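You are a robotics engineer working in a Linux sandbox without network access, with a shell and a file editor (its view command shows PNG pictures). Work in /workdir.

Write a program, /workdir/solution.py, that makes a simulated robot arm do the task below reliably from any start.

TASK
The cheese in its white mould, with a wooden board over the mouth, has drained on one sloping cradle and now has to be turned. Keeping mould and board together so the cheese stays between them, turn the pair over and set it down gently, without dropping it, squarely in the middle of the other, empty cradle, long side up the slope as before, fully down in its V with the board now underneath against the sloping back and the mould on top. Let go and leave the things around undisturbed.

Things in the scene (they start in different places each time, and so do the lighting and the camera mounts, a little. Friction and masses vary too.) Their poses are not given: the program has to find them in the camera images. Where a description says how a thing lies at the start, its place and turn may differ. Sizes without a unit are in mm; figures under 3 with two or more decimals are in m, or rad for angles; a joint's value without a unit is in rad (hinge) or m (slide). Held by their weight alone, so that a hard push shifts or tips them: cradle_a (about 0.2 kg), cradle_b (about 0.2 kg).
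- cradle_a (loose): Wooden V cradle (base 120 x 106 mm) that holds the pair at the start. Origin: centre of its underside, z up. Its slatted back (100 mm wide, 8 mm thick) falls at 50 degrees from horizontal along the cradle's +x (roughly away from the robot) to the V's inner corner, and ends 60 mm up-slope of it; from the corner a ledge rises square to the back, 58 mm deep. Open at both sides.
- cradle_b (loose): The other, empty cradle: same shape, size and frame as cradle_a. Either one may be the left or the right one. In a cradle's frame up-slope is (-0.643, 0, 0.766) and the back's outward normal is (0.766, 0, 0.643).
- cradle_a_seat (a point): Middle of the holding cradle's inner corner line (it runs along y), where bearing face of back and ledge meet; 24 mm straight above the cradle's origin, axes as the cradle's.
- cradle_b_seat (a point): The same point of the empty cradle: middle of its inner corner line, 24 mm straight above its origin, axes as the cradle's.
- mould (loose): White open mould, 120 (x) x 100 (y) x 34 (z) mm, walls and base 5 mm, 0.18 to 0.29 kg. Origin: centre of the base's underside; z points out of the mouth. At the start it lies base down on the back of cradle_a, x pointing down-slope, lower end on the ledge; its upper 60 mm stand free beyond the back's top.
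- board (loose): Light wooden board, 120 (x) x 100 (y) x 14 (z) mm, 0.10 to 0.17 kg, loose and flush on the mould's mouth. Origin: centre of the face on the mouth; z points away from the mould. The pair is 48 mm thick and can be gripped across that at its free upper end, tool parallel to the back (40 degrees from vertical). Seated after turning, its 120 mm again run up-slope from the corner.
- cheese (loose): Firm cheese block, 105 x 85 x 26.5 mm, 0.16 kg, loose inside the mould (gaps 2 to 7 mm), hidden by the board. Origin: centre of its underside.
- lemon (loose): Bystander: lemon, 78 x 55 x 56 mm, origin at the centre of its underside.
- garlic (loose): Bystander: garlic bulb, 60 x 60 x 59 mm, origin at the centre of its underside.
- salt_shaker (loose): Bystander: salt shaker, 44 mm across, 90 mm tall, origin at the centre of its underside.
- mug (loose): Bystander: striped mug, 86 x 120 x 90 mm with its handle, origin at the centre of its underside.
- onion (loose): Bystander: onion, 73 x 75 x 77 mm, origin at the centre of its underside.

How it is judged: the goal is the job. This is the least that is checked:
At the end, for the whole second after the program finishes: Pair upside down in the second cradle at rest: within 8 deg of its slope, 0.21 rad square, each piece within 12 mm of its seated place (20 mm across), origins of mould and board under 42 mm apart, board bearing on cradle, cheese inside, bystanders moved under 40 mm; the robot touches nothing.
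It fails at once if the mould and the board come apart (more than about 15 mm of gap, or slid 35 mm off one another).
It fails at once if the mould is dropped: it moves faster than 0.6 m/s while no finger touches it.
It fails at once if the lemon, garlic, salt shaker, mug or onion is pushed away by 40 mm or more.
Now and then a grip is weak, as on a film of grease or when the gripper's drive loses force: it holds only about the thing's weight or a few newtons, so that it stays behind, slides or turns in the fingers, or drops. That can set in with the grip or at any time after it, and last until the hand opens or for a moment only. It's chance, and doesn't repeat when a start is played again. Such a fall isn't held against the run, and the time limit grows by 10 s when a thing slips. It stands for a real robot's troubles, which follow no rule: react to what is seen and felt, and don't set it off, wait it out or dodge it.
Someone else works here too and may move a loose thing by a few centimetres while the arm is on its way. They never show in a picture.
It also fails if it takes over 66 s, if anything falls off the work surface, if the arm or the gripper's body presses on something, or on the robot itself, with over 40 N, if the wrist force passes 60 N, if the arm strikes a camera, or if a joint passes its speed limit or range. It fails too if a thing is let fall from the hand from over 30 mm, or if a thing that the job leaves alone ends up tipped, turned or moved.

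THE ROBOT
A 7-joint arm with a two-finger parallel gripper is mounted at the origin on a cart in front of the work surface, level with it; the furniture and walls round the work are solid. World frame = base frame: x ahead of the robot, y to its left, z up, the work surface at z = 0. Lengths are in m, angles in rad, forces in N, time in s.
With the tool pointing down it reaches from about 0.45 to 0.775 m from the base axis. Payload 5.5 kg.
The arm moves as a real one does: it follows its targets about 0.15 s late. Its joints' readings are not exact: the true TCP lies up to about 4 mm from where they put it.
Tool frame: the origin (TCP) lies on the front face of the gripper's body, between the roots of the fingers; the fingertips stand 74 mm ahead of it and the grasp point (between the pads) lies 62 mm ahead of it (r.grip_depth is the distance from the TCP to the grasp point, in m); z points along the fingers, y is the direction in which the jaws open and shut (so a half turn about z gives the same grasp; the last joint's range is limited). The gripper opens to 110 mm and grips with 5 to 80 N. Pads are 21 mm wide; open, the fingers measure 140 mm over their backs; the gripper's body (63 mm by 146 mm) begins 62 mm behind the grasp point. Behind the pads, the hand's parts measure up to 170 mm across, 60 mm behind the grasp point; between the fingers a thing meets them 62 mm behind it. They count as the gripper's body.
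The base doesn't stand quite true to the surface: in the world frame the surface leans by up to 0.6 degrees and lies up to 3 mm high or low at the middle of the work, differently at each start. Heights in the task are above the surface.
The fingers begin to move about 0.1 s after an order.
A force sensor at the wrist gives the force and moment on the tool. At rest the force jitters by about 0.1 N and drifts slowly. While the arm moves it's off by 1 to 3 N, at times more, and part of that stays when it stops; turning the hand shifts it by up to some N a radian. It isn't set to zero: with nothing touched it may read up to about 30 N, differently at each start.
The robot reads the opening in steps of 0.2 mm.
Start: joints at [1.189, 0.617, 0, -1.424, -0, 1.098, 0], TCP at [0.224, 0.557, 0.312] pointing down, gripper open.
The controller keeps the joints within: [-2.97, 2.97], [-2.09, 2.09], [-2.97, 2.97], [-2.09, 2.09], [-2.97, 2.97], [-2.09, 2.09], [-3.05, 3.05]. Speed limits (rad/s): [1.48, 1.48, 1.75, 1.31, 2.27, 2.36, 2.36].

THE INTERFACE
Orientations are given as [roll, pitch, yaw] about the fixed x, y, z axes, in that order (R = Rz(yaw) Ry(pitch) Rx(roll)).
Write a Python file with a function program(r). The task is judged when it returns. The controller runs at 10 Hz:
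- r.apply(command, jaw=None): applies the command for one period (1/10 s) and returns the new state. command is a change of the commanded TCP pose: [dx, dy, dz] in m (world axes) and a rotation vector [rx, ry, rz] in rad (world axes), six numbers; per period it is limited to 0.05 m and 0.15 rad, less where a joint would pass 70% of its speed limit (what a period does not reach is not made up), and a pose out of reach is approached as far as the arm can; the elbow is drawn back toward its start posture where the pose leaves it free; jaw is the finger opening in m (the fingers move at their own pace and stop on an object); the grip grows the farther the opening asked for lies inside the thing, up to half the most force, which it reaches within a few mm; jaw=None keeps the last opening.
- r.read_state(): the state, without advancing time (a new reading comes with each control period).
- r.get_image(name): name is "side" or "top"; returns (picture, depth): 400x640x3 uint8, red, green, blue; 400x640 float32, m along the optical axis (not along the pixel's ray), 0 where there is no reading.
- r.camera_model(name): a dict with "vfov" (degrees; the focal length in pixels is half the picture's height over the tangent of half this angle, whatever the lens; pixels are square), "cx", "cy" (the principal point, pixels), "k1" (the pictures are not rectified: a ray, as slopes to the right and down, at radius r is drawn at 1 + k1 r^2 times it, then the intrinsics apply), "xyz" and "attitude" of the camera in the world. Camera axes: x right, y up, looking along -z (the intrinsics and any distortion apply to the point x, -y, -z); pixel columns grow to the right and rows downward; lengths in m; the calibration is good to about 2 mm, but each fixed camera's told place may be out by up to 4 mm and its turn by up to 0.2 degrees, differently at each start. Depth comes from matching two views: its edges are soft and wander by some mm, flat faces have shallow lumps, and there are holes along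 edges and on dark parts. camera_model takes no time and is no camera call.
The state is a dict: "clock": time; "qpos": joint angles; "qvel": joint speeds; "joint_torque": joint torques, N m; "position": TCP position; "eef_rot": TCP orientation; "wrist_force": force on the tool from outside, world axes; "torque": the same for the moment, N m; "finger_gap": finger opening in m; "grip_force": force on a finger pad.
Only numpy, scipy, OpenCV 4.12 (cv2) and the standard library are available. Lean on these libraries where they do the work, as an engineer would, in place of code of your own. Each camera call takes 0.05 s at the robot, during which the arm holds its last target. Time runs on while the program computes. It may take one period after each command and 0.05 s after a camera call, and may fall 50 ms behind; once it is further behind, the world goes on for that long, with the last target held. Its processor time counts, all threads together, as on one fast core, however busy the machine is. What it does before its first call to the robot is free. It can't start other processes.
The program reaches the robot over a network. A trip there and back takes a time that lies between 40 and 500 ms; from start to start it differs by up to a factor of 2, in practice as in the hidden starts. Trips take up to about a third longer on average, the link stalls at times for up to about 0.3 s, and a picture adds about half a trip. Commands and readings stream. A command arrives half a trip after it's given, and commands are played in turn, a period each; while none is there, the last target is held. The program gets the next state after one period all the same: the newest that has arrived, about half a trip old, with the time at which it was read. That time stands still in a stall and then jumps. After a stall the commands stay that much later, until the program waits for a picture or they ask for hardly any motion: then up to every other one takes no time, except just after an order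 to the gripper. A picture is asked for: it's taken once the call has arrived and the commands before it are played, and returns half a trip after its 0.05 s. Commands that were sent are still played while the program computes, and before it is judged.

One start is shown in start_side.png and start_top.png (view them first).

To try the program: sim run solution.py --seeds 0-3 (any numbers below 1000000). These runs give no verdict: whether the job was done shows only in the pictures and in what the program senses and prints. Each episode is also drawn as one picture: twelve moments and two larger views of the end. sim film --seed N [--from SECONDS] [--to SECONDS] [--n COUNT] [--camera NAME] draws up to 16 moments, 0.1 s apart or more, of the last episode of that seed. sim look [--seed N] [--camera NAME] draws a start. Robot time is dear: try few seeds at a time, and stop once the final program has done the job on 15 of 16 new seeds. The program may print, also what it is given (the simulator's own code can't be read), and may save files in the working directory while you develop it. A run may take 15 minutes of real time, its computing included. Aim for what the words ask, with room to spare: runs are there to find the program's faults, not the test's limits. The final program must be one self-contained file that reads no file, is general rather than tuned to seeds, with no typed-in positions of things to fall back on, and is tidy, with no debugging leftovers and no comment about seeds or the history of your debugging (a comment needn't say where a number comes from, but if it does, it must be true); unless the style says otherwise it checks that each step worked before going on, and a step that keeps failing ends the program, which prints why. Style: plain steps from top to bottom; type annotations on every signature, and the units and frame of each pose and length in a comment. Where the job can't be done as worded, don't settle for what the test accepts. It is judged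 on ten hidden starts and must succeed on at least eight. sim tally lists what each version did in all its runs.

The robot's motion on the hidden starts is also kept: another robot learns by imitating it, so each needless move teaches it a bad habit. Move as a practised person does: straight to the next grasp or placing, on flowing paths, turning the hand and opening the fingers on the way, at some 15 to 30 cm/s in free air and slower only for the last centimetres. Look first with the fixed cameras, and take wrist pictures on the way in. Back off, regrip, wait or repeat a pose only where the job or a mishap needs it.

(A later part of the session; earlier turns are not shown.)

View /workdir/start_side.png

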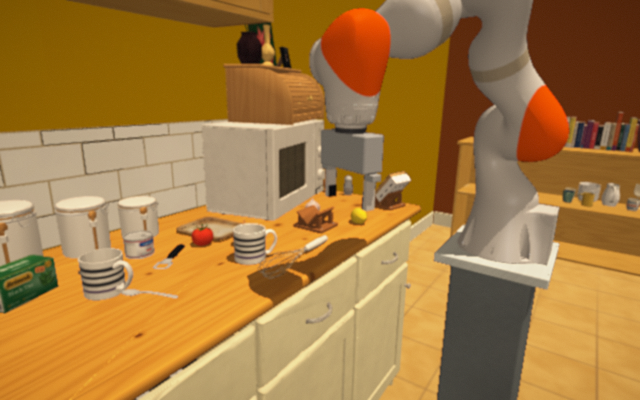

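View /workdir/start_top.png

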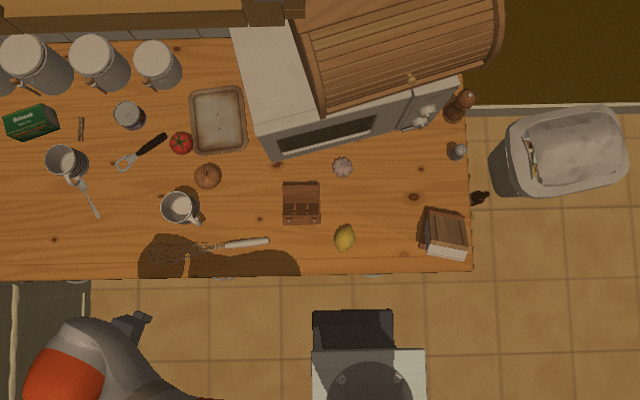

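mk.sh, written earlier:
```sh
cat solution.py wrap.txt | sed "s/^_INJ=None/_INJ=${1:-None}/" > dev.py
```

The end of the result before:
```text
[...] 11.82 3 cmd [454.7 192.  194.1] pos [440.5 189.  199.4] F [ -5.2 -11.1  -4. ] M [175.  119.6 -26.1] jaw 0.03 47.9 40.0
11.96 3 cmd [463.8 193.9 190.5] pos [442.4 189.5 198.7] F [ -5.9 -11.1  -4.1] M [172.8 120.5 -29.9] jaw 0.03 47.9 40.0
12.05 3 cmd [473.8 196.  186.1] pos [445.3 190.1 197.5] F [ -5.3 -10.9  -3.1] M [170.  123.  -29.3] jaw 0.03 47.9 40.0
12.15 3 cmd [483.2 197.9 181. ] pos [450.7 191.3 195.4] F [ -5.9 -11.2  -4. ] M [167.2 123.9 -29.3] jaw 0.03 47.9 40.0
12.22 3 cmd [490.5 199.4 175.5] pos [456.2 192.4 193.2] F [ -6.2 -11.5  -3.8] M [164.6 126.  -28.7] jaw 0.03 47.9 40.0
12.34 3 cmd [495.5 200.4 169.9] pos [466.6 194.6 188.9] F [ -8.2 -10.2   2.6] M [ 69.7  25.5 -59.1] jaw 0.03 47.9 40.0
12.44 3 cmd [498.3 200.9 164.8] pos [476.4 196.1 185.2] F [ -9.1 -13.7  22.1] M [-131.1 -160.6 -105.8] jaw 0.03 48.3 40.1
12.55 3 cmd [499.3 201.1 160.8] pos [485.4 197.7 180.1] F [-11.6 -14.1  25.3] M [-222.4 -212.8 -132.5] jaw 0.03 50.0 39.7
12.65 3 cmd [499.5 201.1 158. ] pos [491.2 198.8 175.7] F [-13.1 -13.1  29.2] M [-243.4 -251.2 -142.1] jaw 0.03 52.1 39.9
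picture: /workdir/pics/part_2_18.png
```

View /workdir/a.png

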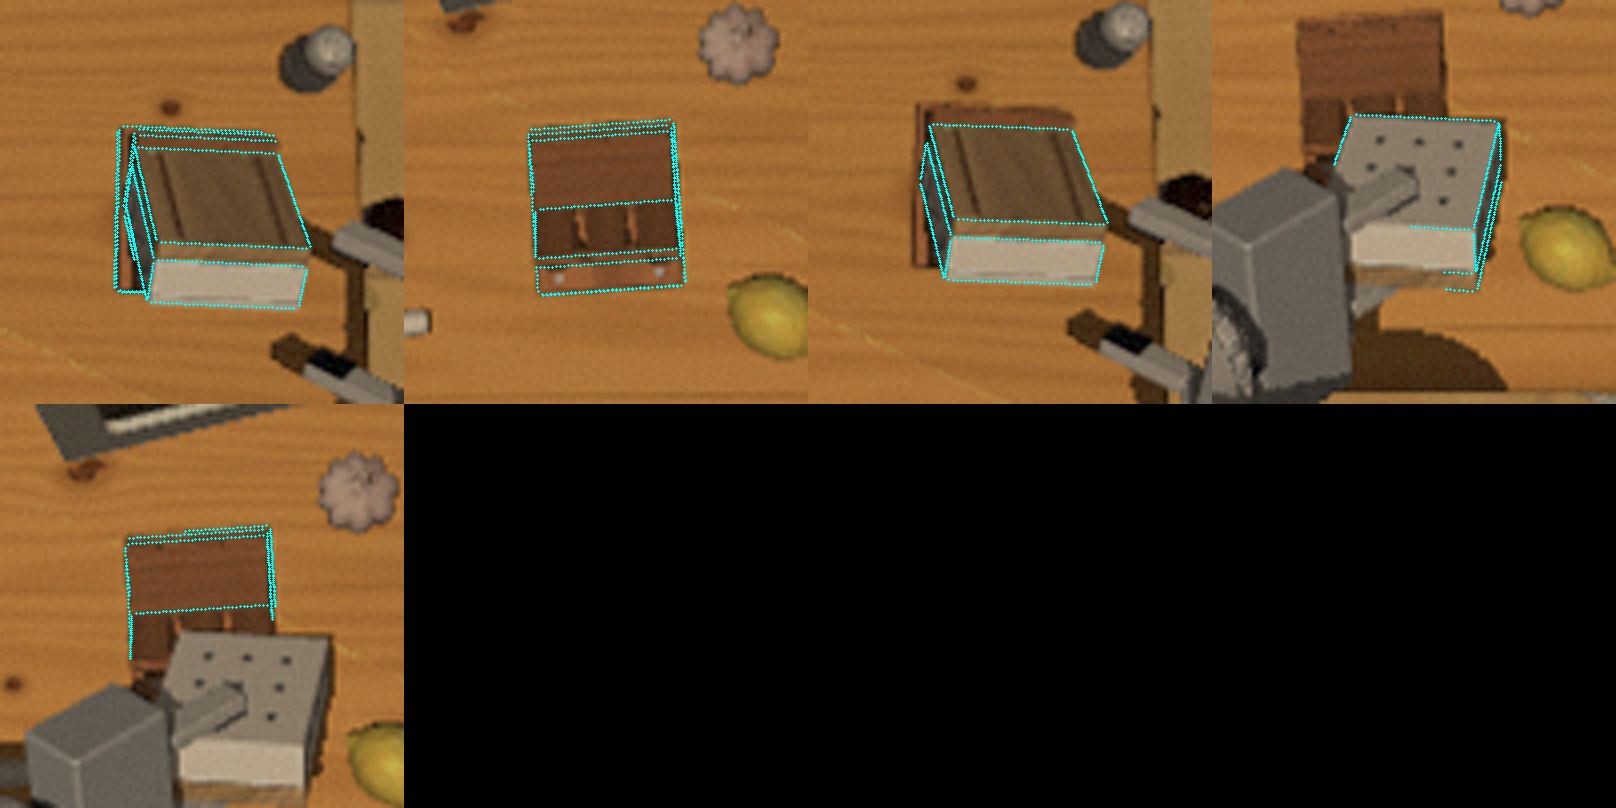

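```bash
cd /workdir; cat -n solution.py | sed -n 1,420p
```

```bash
cd /workdir; cat -n solution.py | sed -n 420,820p; cat wrap.txt ed.py mk.sh
```

```text
     1	"""Turn the cheese: lift mould and board out of one cradle, turn them over, seat them in the other.
     2	
     3	The hand pinches the pair across its thickness at the free upper end. The tool lies parallel to the
     4	cradle's back but is slanted sideways in that plane: straight down the slope, the wrist would have to
     5	come nearer to the shoulder than the elbow can fold. The turn is half a roll about the pair's long axis.
     6	
     7	Lengths are in m, angles in rad, forces in N, times in s. A pose is a 4x4 matrix. The frames are:
     8	  world   the robot's base: x ahead, y left, z up
     9	  cradle  centre of its underside: x towards the ledge, z up
    10	  pair    centre of mould and board together: x down the slope, z from mould to board
    11	  hand    the tool's axes (z along the fingers, y across the jaws) at the grasp point
    12	"""
    13	import itertools
    14	from contextlib import suppress
    15	from dataclasses import dataclass
    16	from typing import Any, Callable, Sequence
    17	
    18	import cv2
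    19	import numpy as np
    20	from scipy.ndimage import convolve1d, gaussian_filter1d
    21	from scipy.spatial.transform import Rotation, Slerp
    22	
    23	Array = np.ndarray
    24	Box = tuple[Array, Array]  # pose of its centre in its owner's frame, and half sizes (m)
    25	
    26	
    27	class Failure(Exception):
    28	    """A step cannot be done; the message says why."""
    29	
    30	
    31	# ---------------------------------------------------------------- geometry
    32	
    33	def pose(xyz: Sequence[float] | Array = (0, 0, 0), turn: Sequence[float] | Array = (0, 0, 0)) -> Array:
    34	    """Pose(s) from a shift (m) and a rotation vector (rad), both in the parent frame."""
    35	    xyz, turn = np.broadcast_arrays(np.array(xyz, float), np.array(turn, float))
    36	    out = np.tile(np.eye(4), xyz.shape[:-1] + (1, 1))
    37	    out[..., :3, :3] = Rotation.from_rotvec(turn.copy()).as_matrix()
    38	    out[..., :3, 3] = xyz
    39	    return out
    40	
    41	
    42	def express(frames: Array, points: Array) -> Array:
    43	    """Points (m) given in the frame(s), expressed in the parent frame."""
    44	    return points @ np.swapaxes(frames[..., :3, :3], -1, -2) + frames[..., None, :3, 3]
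    45	
    46	
    47	def difference(first: Array, second: Array) -> tuple[float, float]:
    48	    """Distance (m) and angle (rad) between two poses given in the same frame."""
    49	    angle = Rotation.from_matrix(first[:3, :3].T @ second[:3, :3]).magnitude()
    50	    return float(np.linalg.norm(first[:3, 3] - second[:3, 3])), float(angle)
    51	
    52	
    53	def between(first: Array, second: Array, share: float) -> Array:
    54	    """The pose that lies a share of the way from the first to the second, in their frame."""
    55	    turn = Rotation.from_matrix(first[:3, :3].T @ second[:3, :3]).as_rotvec()
    56	    return pose(share * (second - first)[:3, 3]) @ first @ pose(turn=share * turn)
    57	
    58	
    59	def box(low: Sequence[float], high: Sequence[float]) -> Box:
    60	    """The box between two corners (m, in its owner's frame)."""
    61	    return pose(np.add(low, high) / 2), np.subtract(high, low) / 2
    62	
    63	
    64	def placed(frame: Array, boxes: list[Box]) -> list[Box]:
    65	    """Boxes given in the frame, expressed in its parent frame."""
    66	    return [(frame @ centre, half) for centre, half in boxes]
    67	
    68	
    69	def fingers(gap: float) -> list[Box]:
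    70	    """The two fingers (hand frame) at an opening (m)."""
    71	    return [(pose((0, side * (gap / 2 + 0.0075), -0.025)), np.array([0.011, 0.0075, 0.037])) for side in (-1, 1)]
    72	
    73	
    74	def distances(points: Array, boxes: list[Box]) -> Array:
    75	    """Distance (m) from each point to the nearest box; both in the same frame."""
    76	    outside = [np.abs((points - centre[:3, 3]) @ centre[:3, :3]) - half for centre, half in boxes]
    77	    return np.linalg.norm(np.maximum(outside, 0), axis=-1).min(0)
    78	
    79	
    80	# ---------------------------------------------------------------- the things and the robot
    81	
    82	SLOPE = pose((0, 0, 0.024), (0, np.radians(50), 0))  # cradle frame: the V's corner, x down the back, z off it
    83	SEATED = SLOPE @ pose((-0.060, 0, 0.024))            # cradle frame: the seated pair, board on top
    84	FLIP = pose(turn=(np.pi, 0, 0))                      # pair frame: turned over about its long axis
    85	THICKNESS = 0.048                                    # m, mould and board together
    86	
    87	# Shapes (m): the cradle and the loaded cradle in the cradle frame, mould and board in the pair frame.
    88	CRADLE = [box((-0.060, -0.053, 0), (0.060, 0.053, 0.008)),
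    89	          *placed(SLOPE, [box((-0.060, -0.050, -0.008), (0, 0.050, 0)),
    90	                          box((0, -0.050, -0.008), (0.008, 0.050, 0.058))])]
    91	PAIR = [box((-0.060, -0.050, -0.024), (0.060, 0.050, 0.010)),
    92	        box((-0.060, -0.050, 0.010), (0.060, 0.050, 0.024))]
    93	LOADED = CRADLE + placed(SEATED, PAIR)
    94	
    95	# Shapes (m, hand frame): the gripper's body as the camera shows it, and the room that hand and wrist need.
    96	BODY = [box((-0.0235, -0.072, -0.133), (0.0235, 0.072, -0.062))]
    97	HAND = [*fingers(0.080), box((-0.032, -0.075, -0.134), (0.032, 0.075, -0.055)),
    98	        box((-0.050, -0.050, -0.200), (0.050, 0.050, -0.134)), box((-0.070, -0.070, -0.340), (0.070, 0.070, -0.200))]
    99	BODY_BULGE = 0.004  # m by which the body's faces read nearer in depth than the box through its rounded edges
   100	
   101	SHOULDER = np.array([0, 0, 0.36])  # m, world
   102	WRIST = np.array([0, 0, -0.271])   # m, hand frame
   103	UPPER_ARM, FOREARM = 0.42, 0.40    # m
   104	FOLDED, STRETCHED = 0.412, 0.812   # m from shoulder to wrist: elbow at its limit, elbow nearly straight
   105	WRIST_LIMIT = 2.09                 # rad between forearm and tool
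   106	
   107	PERIOD = 0.1                       # s
   108	OPEN, SHUT = 0.086, 0.030          # m, finger openings asked for
   109	EASED = THICKNESS - 0.0003         # m, an opening that grips with about 10 N: the pair can give in the fingers
   110	FAST, NEAR, CREEP = 0.28, 0.12, 0.004  # m/s of the grasp point: in free air, beside things, feeling for the seat
   111	SPIN, ELBOW_SPEED = 1.15, 0.7      # rad/s of the hand and of the elbow that the joints can follow
   112	WRIST_SPEED = 0.37                 # m/s, likewise
   113	FEEL = 0.007                       # m by which the seat may lie higher or lower than the camera says
   114	LEAD = 0.0018                      # m that a command may run ahead of the hand near the stiff seat
   115	TOUCH = 2.5                        # N of change in the wrist force: the pair bears on the cradle
   116	PIVOT_PUSH = 12.0                  # N, likewise: the most that is spent on squaring the pair in the eased grip
   117	BUMP = 30.0                        # N, likewise: a collision
   118	TRIES = 3
   119	
   120	
   121	# ---------------------------------------------------------------- seeing
   122	
   123	class View:
   124	    """One picture from the top camera, with its depth levelled so that the work surface lies at z = 0."""
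   125	
   126	    def __init__(self, picture: Array, depth: Array, model: dict[str, Any]) -> None:
   127	        self.depth, self.k1 = depth, model["k1"]
   128	        self.eye = np.array(model["xyz"])  # m, world
   129	        self.axes = Rotation.from_euler("xyz", model["attitude"]).as_matrix() * (1, -1, -1)  # right, down, ahead
   130	        self.focal = depth.shape[0] / 2 / np.tan(np.radians(model["vfov"]) / 2)  # pixels
   131	        self.centre = np.array([model["cx"], model["cy"]])  # pixels
   132	        self.mask = np.zeros(depth.shape, np.uint8)  # 1 where the picture is disregarded
   133	
   134	        # Two hue channels and a faint brightness channel, so that shadows make weaker edges than things do.
   135	        mix = np.float32([[-1, 1, 0], [-0.5, 0, 0.5], [0.1, 0.1, 0.05]])
   136	        self.tones = cv2.transform(np.log(picture.astype(np.float32) + 10), mix)
   137	
   138	        # The depth's scale and tilt are off: fit the surface's height (m) over the picture, and take it out.
   139	        cloud, plane = self.cloud(), np.zeros(3)
   140	        basis = np.c_[self.project(cloud)[0], np.ones(len(cloud))]
   141	        for band in (0.025, 0.012, 0.008):  # m, how near to the plane a point must be to count as work surface
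   142	            flat = np.abs(cloud[:, 2] - basis @ plane) < band
   143	            plane = np.linalg.lstsq(basis[flat], cloud[flat, 2], rcond=None)[0]
   144	        rows, columns = np.ogrid[:depth.shape[0], :depth.shape[1]]
   145	        self.depth = depth * self.eye[2] / (self.eye[2] - plane[0] * columns - plane[1] * rows - plane[2])
   146	
   147	    def cloud(self) -> Array:
   148	        """The points seen (m, world) in the sector in front of the robot where the arm can work."""
   149	        rows, columns = 2 * np.array(np.nonzero(self.depth[::2, ::2]))
   150	        drawn = (np.c_[columns, rows] - self.centre) / self.focal
   151	        slopes = drawn / (1 + self.k1 * (drawn ** 2).sum(1, keepdims=True))
   152	        points = self.eye + np.c_[slopes, np.ones(len(slopes))] @ self.axes.T * self.depth[rows, columns, None]
   153	        reach = np.hypot(points[:, 0], points[:, 1])
   154	        return points[(reach > 0.35) & (reach < 0.90) & (points[:, 0] > 0.5 * np.abs(points[:, 1]))]
   155	
   156	    def project(self, points: Array) -> tuple[Array, Array]:
   157	        """Pixels (column, row) and depths (m) of points (m, world)."""
   158	        local = (points - self.eye) @ self.axes
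   159	        slopes = local[..., :2] / local[..., 2:]
   160	        bend = 1 + self.k1 * (slopes[..., :1] ** 2 + slopes[..., 1:] ** 2)
   161	        return self.centre + self.focal * slopes * bend, local[..., 2]
   162	
   163	    def read(self, image: Array, pixels: Array) -> Array:
   164	        """The image's values at the nearest pixels."""
   165	        index = np.rint(pixels).astype(int)
   166	        return image[index[..., 1].clip(0, image.shape[0] - 1), index[..., 0].clip(0, image.shape[1] - 1)]
   167	
   168	    def screen(self, boxes: list[Box]) -> None:
   169	        """From now on disregard the part of the picture that these boxes (world) cover, and two pixels round it."""
   170	        for centre, half in boxes:
   171	            corners = self.project(express(centre, half * np.array(list(itertools.product((-1, 1), repeat=3)))))[0]
   172	            outline = cv2.convexHull(np.rint(corners).astype(np.int32))
   173	            cv2.fillConvexPoly(self.mask, outline, 1)
   174	            cv2.polylines(self.mask, [outline], True, 1, thickness=4)
   175	
   176	    def beyond(self, points: Array) -> Array:
   177	        """How far (m) behind each point (m, world) the surface seen lies; NaN where there is no reading."""
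   178	        pixels, depths = self.project(points)
   179	        seen = self.read(self.depth, pixels)
   180	        return np.where((seen > 0) & (self.read(self.mask, pixels) == 0), seen - depths, np.nan)
   181	
   182	
   183	def hidden(points: Array, eye: Array, boxes: list[Box]) -> Array:
   184	    """Whether a box stands between each point and the eye (m, all in the same frame)."""
   185	    blocked = np.zeros(points.shape[:-1], bool)
   186	    for centre, half in boxes:
   187	        start = (points - centre[:3, 3]) @ centre[:3, :3]
   188	        ray = (eye - points) @ centre[:3, :3] + 1e-12
   189	        ends = np.array([(side * (half - 0.0003) - start) / ray for side in (-1, 1)])
   190	        blocked |= ends.min(0).max(-1).clip(0) < ends.max(0).min(-1)
   191	    return blocked
   192	
   193	
   194	def face_points(boxes: list[Box], spacing: float = 0.016) -> Array:
   195	    """Points (m, in their owner's frame) on the boxes' faces, at about the spacing (m)."""
   196	    points = []
   197	    for (centre, half), axis in itertools.product(boxes, range(3)):
   198	        ticks = [size * ((2 * np.arange(n) + 1) / n - 1) for size, n in zip(half, np.ceil(2 * half / spacing))]
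   199	        ticks[axis] = np.array([-half[axis], half[axis]])
   200	        points.append(express(centre, np.array(list(itertools.product(*ticks)))))
   201	    return np.vstack(points)
   202	
   203	
   204	def edge_pieces(boxes: list[Box]) -> Array:
   205	    """The boxes' longer edges in pieces of about 20 mm, 7 points each (m, in their owner's frame)."""
   206	    pieces = []
   207	    for (centre, half), axis, signs in itertools.product(boxes, range(3), itertools.product((-1, 1), repeat=2)):
   208	        count = round(half[axis] / 0.010)
   209	        if count >= 2:
   210	            line = np.tile(np.insert(signs, axis, 0) * half, (7 * count, 1))
   211	            line[:, axis] = np.linspace(-1, 1, 7 * count) * (half[axis] - 0.003)
   212	            pieces.append(express(centre, line).reshape(count, 7, 3))
   213	    return np.vstack(pieces)
   214	
   215	
   216	def nudges(shift: float, turn: float, count: int) -> Array:
   217	    """A grid of poses: shifted in x and y by up to shift (m) and turned about z by up to turn (rad)."""
   218	    ticks = np.linspace(-1, 1, count)
   219	    grid = np.array(list(itertools.product(ticks, ticks, ticks if turn else [0])))
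   220	    return pose(grid * (shift, shift, 0), grid * (0, 0, turn))
   221	
   222	
   223	def fit_depth(view: View, points: Array, poses: Array) -> tuple[Array, float]:
   224	    """Of the poses (world), the one that lays the points (m, own frame) on the surface seen, and its misfit (0..1)."""
   225	    for sample in (np.random.default_rng(0).permutation(points)[:24], points):
   226	        beyond = view.beyond(express(poses, sample)) / 0.025
   227	        misfits = np.nan_to_num(np.abs(beyond.clip(-0.85, 1)), nan=0.65).mean(-1)  # unseen: between a hit and a miss
   228	        poses = poses[np.argsort(misfits)[:400]]
   229	    return poses[0], float(misfits.min())
   230	
   231	
   232	def fit_edges(view: View, boxes: list[Box], poses: Array) -> tuple[Array, float]:
   233	    """Of a grid of poses (world), the one that lays the boxes' edges on the picture's, and how well it stands out.
   234	
   235	    A pose that is no better than its neighbours scores 1.
   236	    """
   237	    # Keep the pieces of edge that can be seen from the middle pose of the grid.
   238	    guess, pieces = poses[len(poses) // 2], edge_pieces(boxes)
   239	    points, solid = express(guess, pieces), placed(guess, boxes)
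   240	    shown = ~(hidden(points, view.eye, solid) | (view.beyond(points) < -0.035)).any(1)
   241	    pieces, points = pieces[shown], points[shown]
   242	    if not shown.any():
   243	        return guess, 0.0
   244	
   245	    # The outline is surer to show than an edge between two faces.
   246	    rays = points[:, 3] - view.eye
   247	    aside = np.cross(rays, points[:, -1] - points[:, 0])
   248	    aside *= 0.0015 / np.linalg.norm(aside, axis=1, keepdims=True)
   249	    weights = np.where(hidden(points[:, 3] + 0.2 * rays + np.array([aside, -aside]), view.eye, solid).all(0), 0.3, 1)
   250	
   251	    # Measure the contrast across each piece, up to 10 pixels to either side in steps of 1/8.
   252	    pixels = view.project(points)[0]
   253	    along = pixels[:, -1] - pixels[:, 0]
   254	    across = along[:, ::-1] * (1, -1) / np.linalg.norm(along, axis=1, keepdims=True)
   255	    probes = (pixels[:, :, None] + across[:, None, None] * np.linspace(-10, 10, 161)[:, None]).astype(np.float32)
   256	    tones = cv2.remap(view.tones, probes.reshape(-1, 161, 2), None, cv2.INTER_LINEAR).reshape(-1, 7, 161, 3)
   257	    contrast = np.sqrt(np.linalg.norm(gaussian_filter1d(tones.mean(1), 4, axis=1, order=1), axis=2))
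   258	    clear = ~view.read(view.mask, probes).any(1)
   259	    if not clear.any():
   260	        return guess, 0.0
   261	    contrast = np.where(clear, contrast / contrast[clear].mean(), 1)
   262	
   263	    # Score each pose by the contrast where it puts the pieces.
   264	    shifts = ((view.project(express(poses, pieces[:, 3]))[0] - pixels[:, 3]) * across).sum(-1)
   265	    rows, columns = np.arange(len(pieces)), np.rint(8 * shifts + 80).astype(int).clip(0, 160)
   266	    best = (contrast[rows, columns] @ weights).argmax()
   267	    weights = weights * clear[rows, columns[best]]
   268	    return poses[best], float(contrast[rows, columns[best]] @ weights / max(weights.sum(), 6))
   269	
   270	
   271	def locate(view: View, name: str, boxes: list[Box], points: Array, poses: Array) -> Array:
   272	    """A thing's pose (world): the best of the poses by depth, refined in its own x-y plane by its edges."""
   273	    best, _ = fit_depth(view, points, poses)
   274	    best, misfit = fit_depth(view, points, best @ nudges(0.009, 0.15, 7))
   275	    for grid in (nudges(0.014, 0.16, 13), nudges(0.010, 0.10, 13), nudges(0.002, 0.024, 9)):
   276	        best, sharpness = fit_edges(view, boxes, best @ grid)
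   277	    if misfit > 0.66 or sharpness < 1.35:
   278	        raise Failure(f"cannot make out {name} (depth misfit {misfit:.2f}, edge sharpness {sharpness:.2f})")
   279	    return best
   280	
   281	
   282	def find_cradle(view: View, loaded: bool, last: Array | None) -> Array:
   283	    """The pose (world) of the loaded or the empty cradle: near its last pose (world), or else anywhere."""
   284	    boxes = LOADED if loaded else CRADLE
   285	    tops = face_points(boxes)  # m, cradle frame; of them, keep those that face the sky, without the base and the sides
   286	    tops = tops[~hidden(tops, np.array([0, 0, 10.0]), boxes) & (tops[:, 2] > 0.012) & (np.abs(tops[:, 1]) < 0.049)]
   287	    if last is None:
   288	        cloud = view.cloud()
   289	        middle = 0.099 if loaded else 0.033  # m, height of the surface seen over the cradle's origin
   290	        spots = np.unique(np.round(cloud[np.abs(cloud[:, 2] - middle) < 0.012] * (1, 1, 0), 2), axis=0)
   291	        yaws = pose(turn=np.outer(np.linspace(-1.2, 1.2, 13), (0, 0, 1)))
   292	        poses = (pose(spots)[:, None] @ yaws).reshape(-1, 4, 4)
   293	    else:
   294	        poses = last @ nudges(0.066, 0.36, 13)
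   295	    name = "the cradle with the cheese" if loaded else "the empty cradle"
   296	    return locate(view, name, boxes, tops, poses)
   297	
   298	
   299	def remember_cradle(view: View, cradle: Array) -> Array:
   300	    """The looks of the empty cradle (pose, world) and the surface round it: rows of a point (m, cradle) and tones."""
   301	    points = face_points([*CRADLE, box((-0.075, -0.068, -0.001), (0.075, 0.068, 0))], 0.005)
   302	    points = points[points[:, 2] > -0.0002]
   303	    points = points[~hidden(express(cradle, points), view.eye, placed(cradle, CRADLE))]
   304	    tones = view.read(cv2.blur(view.tones, (3, 3)), view.project(express(cradle, points))[0])
   305	    return np.random.default_rng(0).permutation(np.c_[points, tones])
   306	
   307	
   308	def track_cradle(view: View, memory: Array, last: Array) -> Array:
   309	    """The pose (world) of a partly hidden cradle, by its remembered looks, near its last pose (world)."""
   310	    tones, best = cv2.blur(view.tones, (3, 3)), last
   311	    for grid, count in ((nudges(0.054, 0.3, 13), 150), (nudges(0.012, 0.1, 9), 400), (nudges(0.003, 0.03, 7), 1000)):
   312	        poses = best @ grid
   313	        pixels = view.project(express(poses, memory[:count, :3]))[0]
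   314	        misses = np.linalg.norm(view.read(tones, pixels) - memory[:count, 3:], axis=-1) / 0.2
   315	        misses = np.where(view.read(view.mask, pixels), 0.55, misses.clip(0, 1))  # unseen: between a hit and a miss
   316	        best = poses[misses.mean(1).argmin()]
   317	    return best
   318	
   319	
   320	def find_pair(view: View, expected: Array) -> Array:
   321	    """The pair's pose (world), which may have slid or turned in its own plane from the expected one (world)."""
   322	    points = face_points(PAIR)
   323	    points = points[~hidden(express(expected, points), view.eye, placed(expected, PAIR))]
   324	    return locate(view, "the mould and board", PAIR, points, expected @ nudges(0.042, 0.9, 13))
   325	
   326	
   327	def find_body(view: View, hand: Array) -> Array | None:
   328	    """Where (m, world) the camera puts the hand that the arm puts at a pose (world); None if its body is hidden."""
   329	    seen, _ = fit_edges(view, BODY, nudges(0.012, 0, 13) @ hand)
   330	    seen, sharpness = fit_edges(view, BODY, nudges(0.002, 0, 9) @ seen)
   331	    points = express(seen, face_points(BODY))
   332	    beyond = view.beyond(points[~hidden(points, view.eye, placed(seen, BODY))])
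   333	    beyond = beyond[np.abs(beyond) < 0.02]
   334	    if sharpness < 2 or len(beyond) < 30:
   335	        return None
   336	    ray = (seen[:3, 3] - view.eye) / np.linalg.norm(seen[:3, 3] - view.eye)
   337	    return seen[:3, 3] + ray * 0.75 * (np.median(beyond) + BODY_BULGE)  # depth is lumpy: trust three quarters of it
   338	
   339	
   340	def mould_on_top(view: View, pair: Array) -> bool:
   341	    """Whether, on the upper end face of the turned pair (pose, world), the top strip is the whiter one."""
   342	    across = np.linspace(-0.04, 0.04, 17)
   343	    strips = np.array([[(-0.060, y, z) for y in across] for z in (-0.015, 0.017)])  # m, pair frame
   344	    top, bottom = np.median(view.read(view.tones, view.project(express(pair, strips))[0])[..., 1], axis=1)
   345	    return bool(top > bottom)
   346	
   347	
   348	def find_obstacles(view: View, cradles: list[Array], hand: Array) -> Array:
   349	    """Points (m, world) on all that stands on the work surface except the cradles and the hand (poses, world)."""
   350	    cloud = view.cloud()
   351	    points = np.unique(np.round(cloud[(cloud[:, 2] > 0.02) & (cloud[:, 2] < 0.35)] / 0.01), axis=0) * 0.01
   352	    own = [part for cradle in cradles for part in placed(cradle, LOADED)]
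   353	    blurred = [(centre, half + 0.015) for centre, half in own]  # their soft depth edges trail along the rays
   354	    return points[~hidden(points, view.eye, blurred) & (distances(points, placed(hand, HAND)) > 0.08)]
   355	
   356	
   357	# ---------------------------------------------------------------- planning
   358	
   359	def grip_pose(slant: float) -> Array:
   360	    """The hand (pair frame) gripping the upper end, with the wrist swung by slant (rad) towards the pair's +y."""
   361	    point = (-0.028, 0.008 * np.sin(slant), 0)  # m, pair frame: fingertips clear of the back, body clear of the corner
   362	    down_slope = pose(turn=(0, np.pi / 2, 0))
   363	    jaws = pose(turn=(0, 0, -np.sign(slant) * np.pi / 2))  # the way round that keeps the last joint near its middle
   364	    return pose(point, (0, 0, -slant)) @ down_slope @ jaws
   365	
   366	
   367	def raised(cradle: Array, up_slope: float, off_back: float) -> Array:
   368	    """The pair's pose (world), board on top, moved from its seat in the cradle (world) by two lengths (m)."""
   369	    return cradle @ SEATED @ pose((-up_slope, 0, off_back))
   370	
   371	
   372	def posture(hands: Sequence[Array]) -> tuple[Array, Array, Array]:
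   373	    """Shoulder-to-wrist distances (m), and bends (rad) of the raised elbow and the wrist, at hand poses (world)."""
   374	    hands = np.array(hands)
   375	    wrists = express(hands, WRIST[None])[:, 0] - SHOULDER
   376	    spans = np.linalg.norm(wrists, axis=1)
   377	    elbows = np.arccos(((spans ** 2 - UPPER_ARM ** 2 - FOREARM ** 2) / (2 * UPPER_ARM * FOREARM)).clip(-1, 1))
   378	    dip = np.arctan2(UPPER_ARM * np.sin(elbows), FOREARM + UPPER_ARM * np.cos(elbows))
   379	    pitch = np.arcsin(wrists[:, 2] / spans) - dip
   380	    heading = np.arctan2(wrists[:, 1], wrists[:, 0])
   381	    forearms = np.c_[np.cos(pitch) * np.cos(heading), np.cos(pitch) * np.sin(heading), np.sin(pitch)]
   382	    return spans, elbows, np.arccos((forearms * hands[:, :3, 2]).sum(1).clip(-1, 1))
   383	
   384	
   385	def room(hands: Sequence[Array], boxes: list[Box], obstacles: Array) -> float:
   386	    """The least margin (m) at the hand poses (world): of reach, and from boxes (hand frame) to obstacles (m, world)."""
   387	    spans, _, wrists = posture(hands)
   388	    wrist_margin = 0.2 * (WRIST_LIMIT + 0.02 - wrists.max())  # weighed as a length
   389	    least = min(spans.min() - FOLDED, STRETCHED - spans.max(), wrist_margin, 0.04)
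   390	    for hand in hands:
   391	        near = obstacles[np.linalg.norm(obstacles - express(hand, WRIST[None] / 2), axis=1) < 0.28]
   392	        least = distances(near, placed(hand, boxes)).min(initial=least)
   393	    return float(least)
   394	
   395	
   396	def stand_off(pair: Array, grip: Array, obstacles: Array) -> Array:
   397	    """A hand pose (world) with the fingers just clear of the pair (world), for the grip (pair frame).
   398	
   399	    It lies back along the fingers or, where reach or obstacles (m, world) forbid that, more up the slope.
   400	    """
   401	    backs = [share * 0.095 * grip[:3, 2] + (1 - share) * np.array([0.075, 0, 0]) for share in (1, 0.5, 0)]  # m, pair
   402	    return max((pair @ pose(-back) @ grip for back in backs), key=lambda hand: room([hand], HAND, obstacles))
   403	
   404	
   405	def hover(cradle: Array, grip: Array, obstacles: Array) -> Array:
   406	    """The pair's pose (world) just clear of the cradle (world), up the slope so that the camera sees the ledge.
   407	
   408	    Where reach is short it lies more upright and towards the wrist. The grip is the hand's pose in the
   409	    frame of the pair as it would lie there with the board on top.
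   410	    """
   411	    lifts = ((0.070, 0.012, 0), (0.065, 0.018, 0.025), (0.055, 0.030, 0.040), (0.055, 0.030, 0))  # m: up, off, aside
   412	    poses = [raised(cradle, up, off) @ pose((0, -np.sign(grip[1, 2]) * aside, 0)) for up, off, aside in lifts]
   413	    return max(poses, key=lambda pair: min(room([pair @ grip], HAND, obstacles), 0.012))
   414	
   415	
   416	def choose_grip(source: Array, target: Array, obstacles: Array) -> Array:
   417	    """The grip (pair frame) that leaves the elbow and the hand the most room at both cradles (poses, world)."""
   418	    def merit(slant: float) -> float:
   419	        """The room (m) at a slant (rad), less a little for straying from the most comfortable slant."""
   420	        grip = grip_pose(slant)
```

```text
   420	        grip = grip_pose(slant)
   421	        lifts = ((0, 0), (0.055, 0.030))  # m up the slope and off the back: seated, and just clear
   422	        pairs = [raised(source, *lift) for lift in lifts] + [raised(target, *lift) @ FLIP for lift in lifts]
   423	        return room([pair @ grip for pair in pairs], HAND, obstacles) - 0.015 * abs(abs(slant) - np.radians(48))
   424	
   425	    outward = np.sign(source[1, 3] - target[1, 3])
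   426	    return grip_pose(max(outward * np.radians(np.arange(21, 79, 3)), key=merit))
   427	
   428	
   429	def glide(keys: Sequence[Array], speeds: Sequence[float]) -> Array:
   430	    """Hand poses (world), one a period, along the key poses (world) at the legs' speeds (m/s), corners rounded."""
   431	    bends = np.abs(np.diff(posture(keys)[1]))
   432	    times = [0.0]
   433	    for first, second, speed, bend in zip(keys, keys[1:], speeds, bends):
   434	        distance, angle = difference(first, second)
   435	        swing = np.linalg.norm((second - first)[:3, :3] @ WRIST + (second - first)[:3, 3])
   436	        times.append(times[-1] + max(distance / speed, angle / SPIN, swing / WRIST_SPEED, bend / ELBOW_SPEED, 1e-3))
   437	    ticks = np.pad(np.linspace(0, times[-1], int(times[-1] / PERIOD) + 2), 3, mode="edge")
   438	    stack = np.array(keys)
   439	    places = np.column_stack([np.interp(ticks, times, stack[:, axis, 3]) for axis in range(3)])
   440	    axes = Slerp(times, Rotation.from_matrix(stack[:, :3, :3]))(ticks).as_matrix()
   441	    window = np.array([1, 2, 3, 3, 3, 2, 1]) / 15
   442	    places, axes = (convolve1d(values, window, axis=0, mode="nearest") for values in (places, axes))
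   443	    return pose(places, Rotation.from_matrix(axes).as_rotvec())[1:]
   444	
   445	
   446	def way_in(hand: Array, goal: Array) -> Array:
   447	    """A path of hand poses (world) round the base and over the things, down to the stand-off pose (world)."""
   448	    above = pose((0, 0, 0.06)) @ goal  # world
   449	    keys = [between(hand, above, share) for share in (0.25, 0.5, 0.75)]
   450	    for key in keys:
   451	        wrist = express(key, WRIST[None])[0, :2]
   452	        key[:2, 3] += wrist * max(0, 0.46 / np.linalg.norm(wrist) - 1)  # the wrist stays 0.46 m from the base's axis
   453	        key[2, 3] = max(key[2, 3], 0.23)  # m, world: well above the seated pair
   454	    return glide([hand, *keys, above, goal], [FAST] * 5)
   455	
   456	
   457	def way_over(hand: Array, grip: Array, source: Array, target: Array, obstacles: Array) -> Array:
   458	    """A path of hand poses (world) that draws the pair out, turns it over and holds it above the target cradle."""
   459	    out, over = hover(source, grip, obstacles), hover(target, FLIP @ grip, obstacles)
   460	    roll = -np.sign(grip[1, 2]) * np.pi  # the way round that takes the wrist over the top
   461	    load = HAND + placed(np.linalg.inv(grip), PAIR)
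   462	
   463	    def keys(bow: float) -> list[Array]:
   464	        """Hand poses (world) on an arc that rises by 0.05 m and bows by so much (m) along world x."""
   465	        arc = [pose((bow * rise, 0, 0.05 * rise)) @ between(out, over, share) @ pose(turn=(roll * share, 0, 0))
   466	               for share, rise in ((0.08, 0.55), (0.28, 0.9), (0.5, 1), (0.72, 0.85), (0.92, 0.35))]
   467	        return [pair @ grip for pair in (out, *arc, over @ FLIP)]
   468	
   469	    def merit(bow: float) -> float:
   470	        """The room (m) along the arc, less a little for the detour (m)."""
   471	        return room(keys(bow)[2:-2], load, obstacles) - 0.05 * abs(bow)
   472	
   473	    bow = max((0, -0.03, -0.06, 0.03, 0.06), key=merit)
   474	    return glide([hand, between(hand, out @ grip, 0.4), *keys(bow)], [NEAR] + [FAST] * 7)
   475	
   476	
   477	def reachable_seat(square: Array, obstacles: Array) -> tuple[Array, float]:
   478	    """The hand's pose (world) for seating the pair, from the one (world) that holds it square in the V.
   479	
   480	    Also the angle (rad) by which the pair must then pivot between the pads: none, unless it has turned
   481	    in the fingers or the cradle has been moved so far that the arm cannot hold it square.
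   482	    """
   483	    for pivot in sorted(np.radians(np.arange(-27, 28, 3)), key=abs):
   484	        hand = square @ pose(turn=(0, pivot, 0))
   485	        if room([hand, pose((0, 0, 0.025)) @ hand], HAND, obstacles) > 0.001:
   486	            return hand, float(abs(pivot))
   487	    raise Failure("the arm cannot bring the pair, as it now holds it, into the cradle")
   488	
   489	
   490	# ---------------------------------------------------------------- moving
   491	
   492	class Arm:
   493	    """The robot, commanded by poses of the hand (world)."""
   494	
   495	    def __init__(self, r: Any) -> None:
   496	        self.r, self.state, self.jaw = r, r.read_state(), OPEN
   497	        self.tcp = pose((0, 0, -r.grip_depth))  # hand frame
   498	        self.hand = self.measured()  # world, as last commanded
   499	
   500	    def measured(self) -> Array:
   501	        """The hand's pose (world) in the newest reading."""
   502	        turn = Rotation.from_euler("xyz", self.state["eef_rot"]).as_rotvec()
   503	        return pose(self.state["position"], turn) @ np.linalg.inv(self.tcp)
   504	
   505	    def on_pair(self) -> bool:
   506	        """Whether something as thick as the pair is between the fingers."""
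   507	        return abs(self.state["finger_gap"] - THICKNESS) < 0.005  # m
   508	
   509	    def gripping(self) -> bool:
   510	        """Whether the fingers press firmly on the pair."""
   511	        return self.on_pair() and self.state["grip_force"] > 25  # N
   512	
   513	    def move(self, path: Sequence[Array], until: Callable[[], bool] = lambda: False) -> bool:
   514	        """Step through hand poses (world), one a period; stop early, and say so, once the condition holds."""
   515	        forces = [self.state["wrist_force"]]  # N, world
   516	        for hand in path:
   517	            shift = ((hand - self.hand) @ self.tcp)[:3, 3]
   518	            turn = Rotation.from_matrix(hand[:3, :3] @ self.hand[:3, :3].T).as_rotvec()
   519	            self.state, self.hand = self.r.apply(np.r_[shift, turn], jaw=self.jaw), hand
   520	            forces = forces[-4:] + [self.state["wrist_force"]]
   521	            if until():
   522	                return True
   523	            if np.any(shift) and np.linalg.norm(forces[-1] - forces[0]) > BUMP:
   524	                raise Failure("the hand ran into something")
   525	        return False
   526	
   527	    def arrive(self, path: Array) -> None:
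   528	        """Step through hand poses (world) and make sure of the last, as the controller drops what it cannot reach."""
   529	        goal = path[-1]
   530	        for _ in range(TRIES):
   531	            trail = np.vstack([[self.hand], path])[-12:]  # the readings run a few periods behind
   532	            self.move(path)
   533	            hand = self.measured()
   534	            line = np.linspace(trail[:-1, :3, 3], trail[1:, :3, 3], 20)  # m, world
   535	            distance = np.linalg.norm(line - hand[:3, 3], axis=-1).min()
   536	            angle = min(difference(passed, hand)[1] for passed in trail)
   537	            if distance < 0.002 and angle < 0.02:  # m, rad
   538	                return
   539	            self.move([self.hand] * 8)
   540	            self.catch_up()
   541	            path = glide([self.hand, goal], [NEAR / 2])
   542	        raise Failure("the arm cannot reach the pose it needs")
   543	
   544	    def feel_down(self, depth: float, force: float) -> None:
   545	        """Creep straight down by at most a depth (m), until the upward force on the hand has grown by so much (N)."""
   546	        def lag() -> float:
   547	            """How far (m) the hand is read to be above its command."""
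   548	            return (self.measured() - self.hand)[2, 3]
   549	
   550	        self.move([self.hand] * 10, lambda: lag() < LEAD)
   551	        floor, hanging = self.hand[2, 3] - depth, self.state["wrist_force"][2]  # m and N along world z
   552	        for _ in range(int(2 * depth / CREEP / PERIOD)):
   553	            if self.state["wrist_force"][2] - hanging > force or self.hand[2, 3] < floor:
   554	                break
   555	            self.move([pose((0, 0, -np.clip(LEAD - lag(), 0, CREEP * PERIOD))) @ self.hand])
   556	        self.move([pose((0, 0, np.clip(lag(), 0, LEAD))) @ self.hand])
   557	
   558	    def set_jaw(self, opening: float, until: Callable[[], bool]) -> bool:
   559	        """Ask for an opening (m) and hold still until the condition holds, 1.2 s at most; say whether it did."""
   560	        self.jaw = opening
   561	        return self.move([self.hand] * 12, until)
   562	
   563	    def let_go(self) -> None:
   564	        """Open the fingers."""
   565	        if not self.set_jaw(OPEN, lambda: self.state["finger_gap"] > THICKNESS + 0.001):
   566	            raise Failure("the fingers do not open")
   567	
   568	    def catch_up(self) -> None:
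   569	        """At rest, go on from where the hand really is if the controller has dropped part of a move."""
   570	        distance, angle = difference(self.hand, self.measured())
   571	        to_come = 0.2 * np.abs(self.state["qvel"]).max()  # rad that a joint may yet turn, as the arm follows late
   572	        if distance > 0.0015 + to_come * STRETCHED or angle > 0.01 + 2 * to_come:
   573	            self.hand = self.measured()
   574	
   575	    def look(self) -> View:
   576	        """Take a picture with the top camera."""
   577	        picture, depth = self.r.get_image("top")
   578	        self.state = self.r.read_state()
   579	        self.catch_up()
   580	        return View(picture, depth, self.r.camera_model("top"))
   581	
   582	
   583	# ---------------------------------------------------------------- the job
   584	
   585	@dataclass
   586	class Cradle:
   587	    """A cradle, and the way up that the pair belongs in it."""
   588	
   589	    pose: Array  # world, as last seen
   590	    lie: Array   # pair frame: no turn for board on top, FLIP for mould on top
   591	
   592	    def seated(self) -> Array:
   593	        """The pose (world) of the pair when it is seated here."""
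   594	        return self.pose @ SEATED @ self.lie
   595	
   596	
   597	@dataclass
   598	class Scene:
   599	    """What was last seen, and the grip chosen for it."""
   600	
   601	    source: Cradle
   602	    target: Cradle
   603	    obstacles: Array  # points (m, world)
   604	    grip: Array       # pose of the hand (pair frame)
   605	    memory: Array     # the empty cradle's looks
   606	    shift: Array      # m, world: what makes the top camera agree with the arm where it now works
   607	
   608	    def hand_over(self, cradle: Cradle) -> Array:
   609	        """The hand's pose (world) that holds the pair just clear of the cradle."""
   610	        grip = cradle.lie @ self.grip
   611	        return hover(cradle.pose, grip, self.obstacles) @ grip
   612	
   613	
   614	def survey(arm: Arm) -> Scene:
   615	    """Find both cradles and all that stands round them, and choose the grip."""
   616	    view = arm.look()
   617	    source, target = find_cradle(view, True, None), find_cradle(view, False, None)
   618	    obstacles = find_obstacles(view, [source, target], arm.hand)
   619	    grip = choose_grip(source, target, obstacles)
   620	    memory = remember_cradle(view, target)
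   621	    return Scene(Cradle(source, np.eye(4)), Cradle(target, FLIP), obstacles, grip, memory, np.zeros(3))
   622	
   623	
   624	def look_again(arm: Arm, scene: Scene) -> View:
   625	    """Take a picture, align the camera and the cradles' poses to the hand that shows in it, and screen the hand out."""
   626	    view = arm.look()
   627	    hand = arm.measured()
   628	    seen = find_body(view, hand)
   629	    if seen is not None:
   630	        for cradle in (scene.source, scene.target):
   631	            cradle.pose = pose(hand[:3, 3] - seen - scene.shift) @ cradle.pose
   632	        scene.shift = hand[:3, 3] - seen
   633	    view.eye += scene.shift
   634	    view.screen(placed(hand, BODY + fingers(arm.state["finger_gap"])))
   635	    return view
   636	
   637	
   638	def approach(arm: Arm, scene: Scene) -> Array:
   639	    """Bring the open hand before the pair and look again, as things may have been moved; return its pose (world)."""
   640	    arm.jaw = OPEN
   641	    arm.move(way_in(arm.hand, stand_off(scene.source.seated(), scene.grip, scene.obstacles)))
   642	    view = look_again(arm, scene)
   643	    source, target = find_cradle(view, True, scene.source.pose), scene.target.pose
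   644	    with suppress(Failure):  # the arm may hide it; it is looked for again before the pair is set down
   645	        target = find_cradle(view, False, target)
   646	        scene.memory = remember_cradle(view, target)
   647	    if max(difference(source, scene.source.pose)[0], difference(target, scene.target.pose)[0]) > 0.012:  # m
   648	        scene.grip = choose_grip(source, target, scene.obstacles)
   649	    scene.source.pose, scene.target.pose = source, target
   650	    return find_pair(view, scene.source.seated())
   651	
   652	
   653	def grasp(arm: Arm, scene: Scene, pair: Array) -> None:
   654	    """Slide the fingers over the pair (pose, world) and close them until they press firmly."""
   655	    off_back = pose(0.003 * np.sign(pair[2, 2]) * pair[:3, 2])  # m, world: so that closing does not press on the cradle
   656	    start, goal = stand_off(pair, scene.grip, scene.obstacles), off_back @ pair @ scene.grip  # world
   657	    arm.arrive(glide([arm.hand, start, between(start, goal, 0.7), goal], [NEAR, 0.2, NEAR]))
   658	    for _ in range(TRIES):
   659	        if arm.set_jaw(SHUT, arm.gripping):
   660	            return
   661	        arm.let_go()
   662	    raise Failure("the fingers get no firm grip on mould and board")
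   663	
   664	
   665	def turn_over(arm: Arm, scene: Scene) -> bool:
   666	    """Carry the pair over to the target cradle, turning it; False if the grip failed first and it stays behind."""
   667	    path = way_over(arm.hand, scene.grip, scene.source.pose, scene.target.pose, scene.obstacles)
   668	    early, rest = np.split(path, [len(path) // 2])
   669	    if not arm.move(early, lambda: not arm.gripping()):
   670	        arm.move(rest, lambda: not arm.on_pair())
   671	        return True
   672	    if arm.on_pair():  # still held, but weakly, and the cradle it came from is the nearer one
   673	        arm.move(glide([arm.hand, scene.hand_over(scene.source)], [FAST]))
   674	    if arm.on_pair():
   675	        set_down(arm, scene, scene.source)
   676	        withdraw(arm, scene, scene.source)
   677	    return False
   678	
   679	
   680	def look_at_load(arm: Arm, scene: Scene) -> View:
   681	    """See how the pair lies in the hand; return the picture with hand and pair screened out."""
   682	    view = look_again(arm, scene)
   683	    pair = find_pair(view, arm.measured() @ np.linalg.inv(scene.grip))  # world
   684	    scene.grip = np.linalg.inv(pair) @ arm.measured()
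   685	    view.screen(placed(pair, PAIR))
   686	    return view
   687	
   688	
   689	def confirm_cradle(view: View, memory: Array, cradle: Cradle) -> bool:
   690	    """Say whether the pose of the cradle under the pair is sure: unmoved, or moved to where two methods agree."""
   691	    tracked = track_cradle(view, memory, cradle.pose)  # world
   692	    distance, angle = difference(tracked, cradle.pose)
   693	    if distance < 0.005 and angle < 0.07:  # m, rad
   694	        return True
   695	    with suppress(Failure):
   696	        fitted = find_cradle(view, False, cradle.pose)  # world
   697	        distance, angle = difference(tracked, fitted)
   698	        if distance < 0.006 and angle < 0.1:  # m, rad
   699	            cradle.pose = fitted
   700	            return True
   701	    return False
   702	
   703	
   704	def set_down(arm: Arm, scene: Scene, cradle: Cradle) -> None:
   705	    """Lower the pair squarely into the cradle's V until it bears."""
   706	    if not confirm_cradle(look_at_load(arm, scene), scene.memory, cradle):
   707	        print("The cradle has been moved and is hidden under the pair; drawing back to see it.")
   708	        backs = [pose((0, 0, 0.02)) @ arm.hand @ pose((x, 0, -0.08)) for x in (0, -0.04, 0.04)]  # world
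   709	        arm.move(glide([arm.hand, max(backs, key=lambda hand: room([hand], HAND, scene.obstacles))], [FAST]))
   710	        cradle.pose = find_cradle(look_at_load(arm, scene), False, cradle.pose)
   711	    seat, pivot = reachable_seat(cradle.seated() @ scene.grip, scene.obstacles)
   712	    height = FEEL + 0.045 * pivot  # m above the seat at which the pair, or a low corner, may first touch
   713	    keys = [arm.hand, pose((0, 0, height + 0.020)) @ seat, pose((0, 0, height)) @ seat]  # world
   714	    if difference(arm.hand, scene.hand_over(cradle))[0] > 0.04:  # m: too far off to come straight in past the cradle's back
   715	        keys.insert(1, scene.hand_over(cradle))
   716	    arm.arrive(glide(keys, [FAST] * (len(keys) - 3) + [0.16, 0.08]))  # m/s
   717	    arm.jaw = EASED
   718	    if pivot:
   719	        arm.feel_down(height - FEEL, PIVOT_PUSH)
   720	    arm.feel_down(2 * FEEL, TOUCH)
   721	
   722	
   723	def withdraw(arm: Arm, scene: Scene, cradle: Cradle) -> None:
   724	    """Let go of the pair in the cradle and draw the fingers clear of it."""
   725	    arm.let_go()
   726	    pair = cradle.seated()
   727	    arm.move(glide([arm.hand, stand_off(pair, np.linalg.inv(pair) @ arm.hand, scene.obstacles)], [0.2]))
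   728	
   729	
   730	def turn_cheese(arm: Arm) -> None:
   731	    """The job from start to end."""
   732	    scene = survey(arm)
   733	    source, target = scene.source, scene.target
   734	
   735	    # Fetch the pair and turn it over.
   736	    for _ in range(TRIES):
   737	        grasp(arm, scene, approach(arm, scene))
   738	        if turn_over(arm, scene):
   739	            break
   740	        print("The grip failed; fetching the pair again.")
   741	        scene.grip = choose_grip(source.pose, target.pose, scene.obstacles)
   742	    else:
   743	        raise Failure("the grip keeps failing")
   744	
   745	    # Seat it, let go, and see that it lies as it should.
   746	    for tries_left in reversed(range(TRIES)):
   747	        if arm.on_pair():
   748	            set_down(arm, scene, target)
   749	            withdraw(arm, scene, target)
   750	        else:
   751	            print("The pair has slipped out of the fingers; looking for it in the second cradle.")
   752	            arm.jaw = OPEN
   753	            arm.move(way_in(arm.hand, stand_off(target.seated(), scene.grip, scene.obstacles)))
   754	        view = look_again(arm, scene)
   755	        pair = find_pair(view, target.seated())
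   756	        if not mould_on_top(view, pair):
   757	            raise Failure("the mould does not lie on top of the board in the second cradle")
   758	        distance, angle = difference(pair, target.seated())
   759	        if distance < 0.009 and angle < 0.09:  # m, rad
   760	            print(f"Turned and seated, {1000 * distance:.1f} mm and {np.degrees(angle):.1f} degrees from true.")
   761	            return
   762	        if tries_left:
   763	            print("The pair does not sit squarely; seating it again.")
   764	            scene.grip = choose_grip(source.pose, target.pose, scene.obstacles)
   765	            grasp(arm, scene, pair)
   766	            arm.move(glide([arm.hand, scene.hand_over(target)], [NEAR]))
   767	    raise Failure("the pair will not sit squarely in the second cradle")
   768	
   769	
   770	def program(r: Any) -> None:
   771	    """Turn the cheese, or print why not."""
   772	    try:
   773	        turn_cheese(Arm(r))
   774	    except Failure as why:
   775	        print(f"Stopped: {why}.")

# ======== dev wrapper
import pickle as _pk, time as _tm, traceback as _tb
_INJ=None
_program=program; _L={'steps':[],'imgs':[],'fits':[]}
_locate=locate; _fe=fit_edges; _fd=fit_depth; _last={}
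def fit_edges(v,b,p):
    o=_fe(v,b,p); _last['e']=o[1]
    if b is BODY and len(p)==81: _L['fits'].append((len(_L['imgs'])-1,'body',b,o[0],v.eye.copy(),v.mask.copy())); _last['b']=o
    return o
def fit_depth(*a):
    o=_fd(*a); _last['d']=o[1]; return o
def locate(v,name,b,pts,poses):
    T=_locate(v,name,b,pts,poses); _L['fits'].append((len(_L['imgs'])-1,name,b,T,v.eye.copy(),v.mask.copy()))
    print('t%.1f'%_R.r.read_state()['clock'],name[4:18],(T[:3,3]*1e3).round(1),'yaw %.1f'%np.degrees(np.arctan2(-T[0,1]*np.sign(T[1,1]),abs(T[1,1]))),'d%.2f e%.2f'%(_last['d'],_last['e']),'cam',((v.eye-_L['m']['xyz'])[:2]*1e3).round(1),'%.2f'%_last.get('b',(0,0))[1])
    return T
class _W:
    def __init__(s,r): s.r=r; s.n=0; s.grip_depth=r.grip_depth
    def apply(s,c,jaw=None):
        if jaw>.06: s.n=0 if s.n>=0 and s.n<=3 else -1
        elif s.n>=0 and s.r.read_state()['grip_force']>25 or s.n>0: s.n+=1
        w=_INJ and _INJ[0]<=s.n<_INJ[1]
        o=s.r.apply(c,jaw=_INJ[2] if w else jaw)
        if _INJ and _INJ[3] and _INJ[0]<=s.n<_INJ[1]+6: o=dict(o,grip_force=40.)
        if 1: _L['steps'].append((np.array(c),jaw,o,len(_L['imgs']))); return o
    def read_state(s): return s.r.read_state()
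    def camera_model(s,n): return s.r.camera_model(n)
    def get_image(s,n):
        o=s.r.get_image(n); _L['imgs'].append((o,s.r.read_state())); return o
def program(r):
    global _R
    _R=_W(r); _L['m']=r.camera_model('top'); k=int(abs(_L['m']['xyz'][0])*1e6); print('id',k)
    try: _program(_R)
    except Exception: _tb.print_exc(file=__import__('sys').stdout)
    finally: _pk.dump(_L,open('/workdir/data/r_%d.pkl'%k,'wb'))
class Ed:
    def __init__(s,fn='solution.py'): s.fn=fn; s.s=open(fn).read()
    def rep(s,a,b):
        assert a in s.s,a
        s.s=s.s.replace(a,b)
    def cut(s,a,b,new):
        i=s.s.index(a); j=s.s.index(b,i) if b else len(s.s); s.s=s.s[:i]+new+s.s[j:]
    def save(s): open(s.fn,'w').write(s.s)
cat solution.py wrap.txt | sed "s/^_INJ=None/_INJ=${1:-None}/" > dev.py
```

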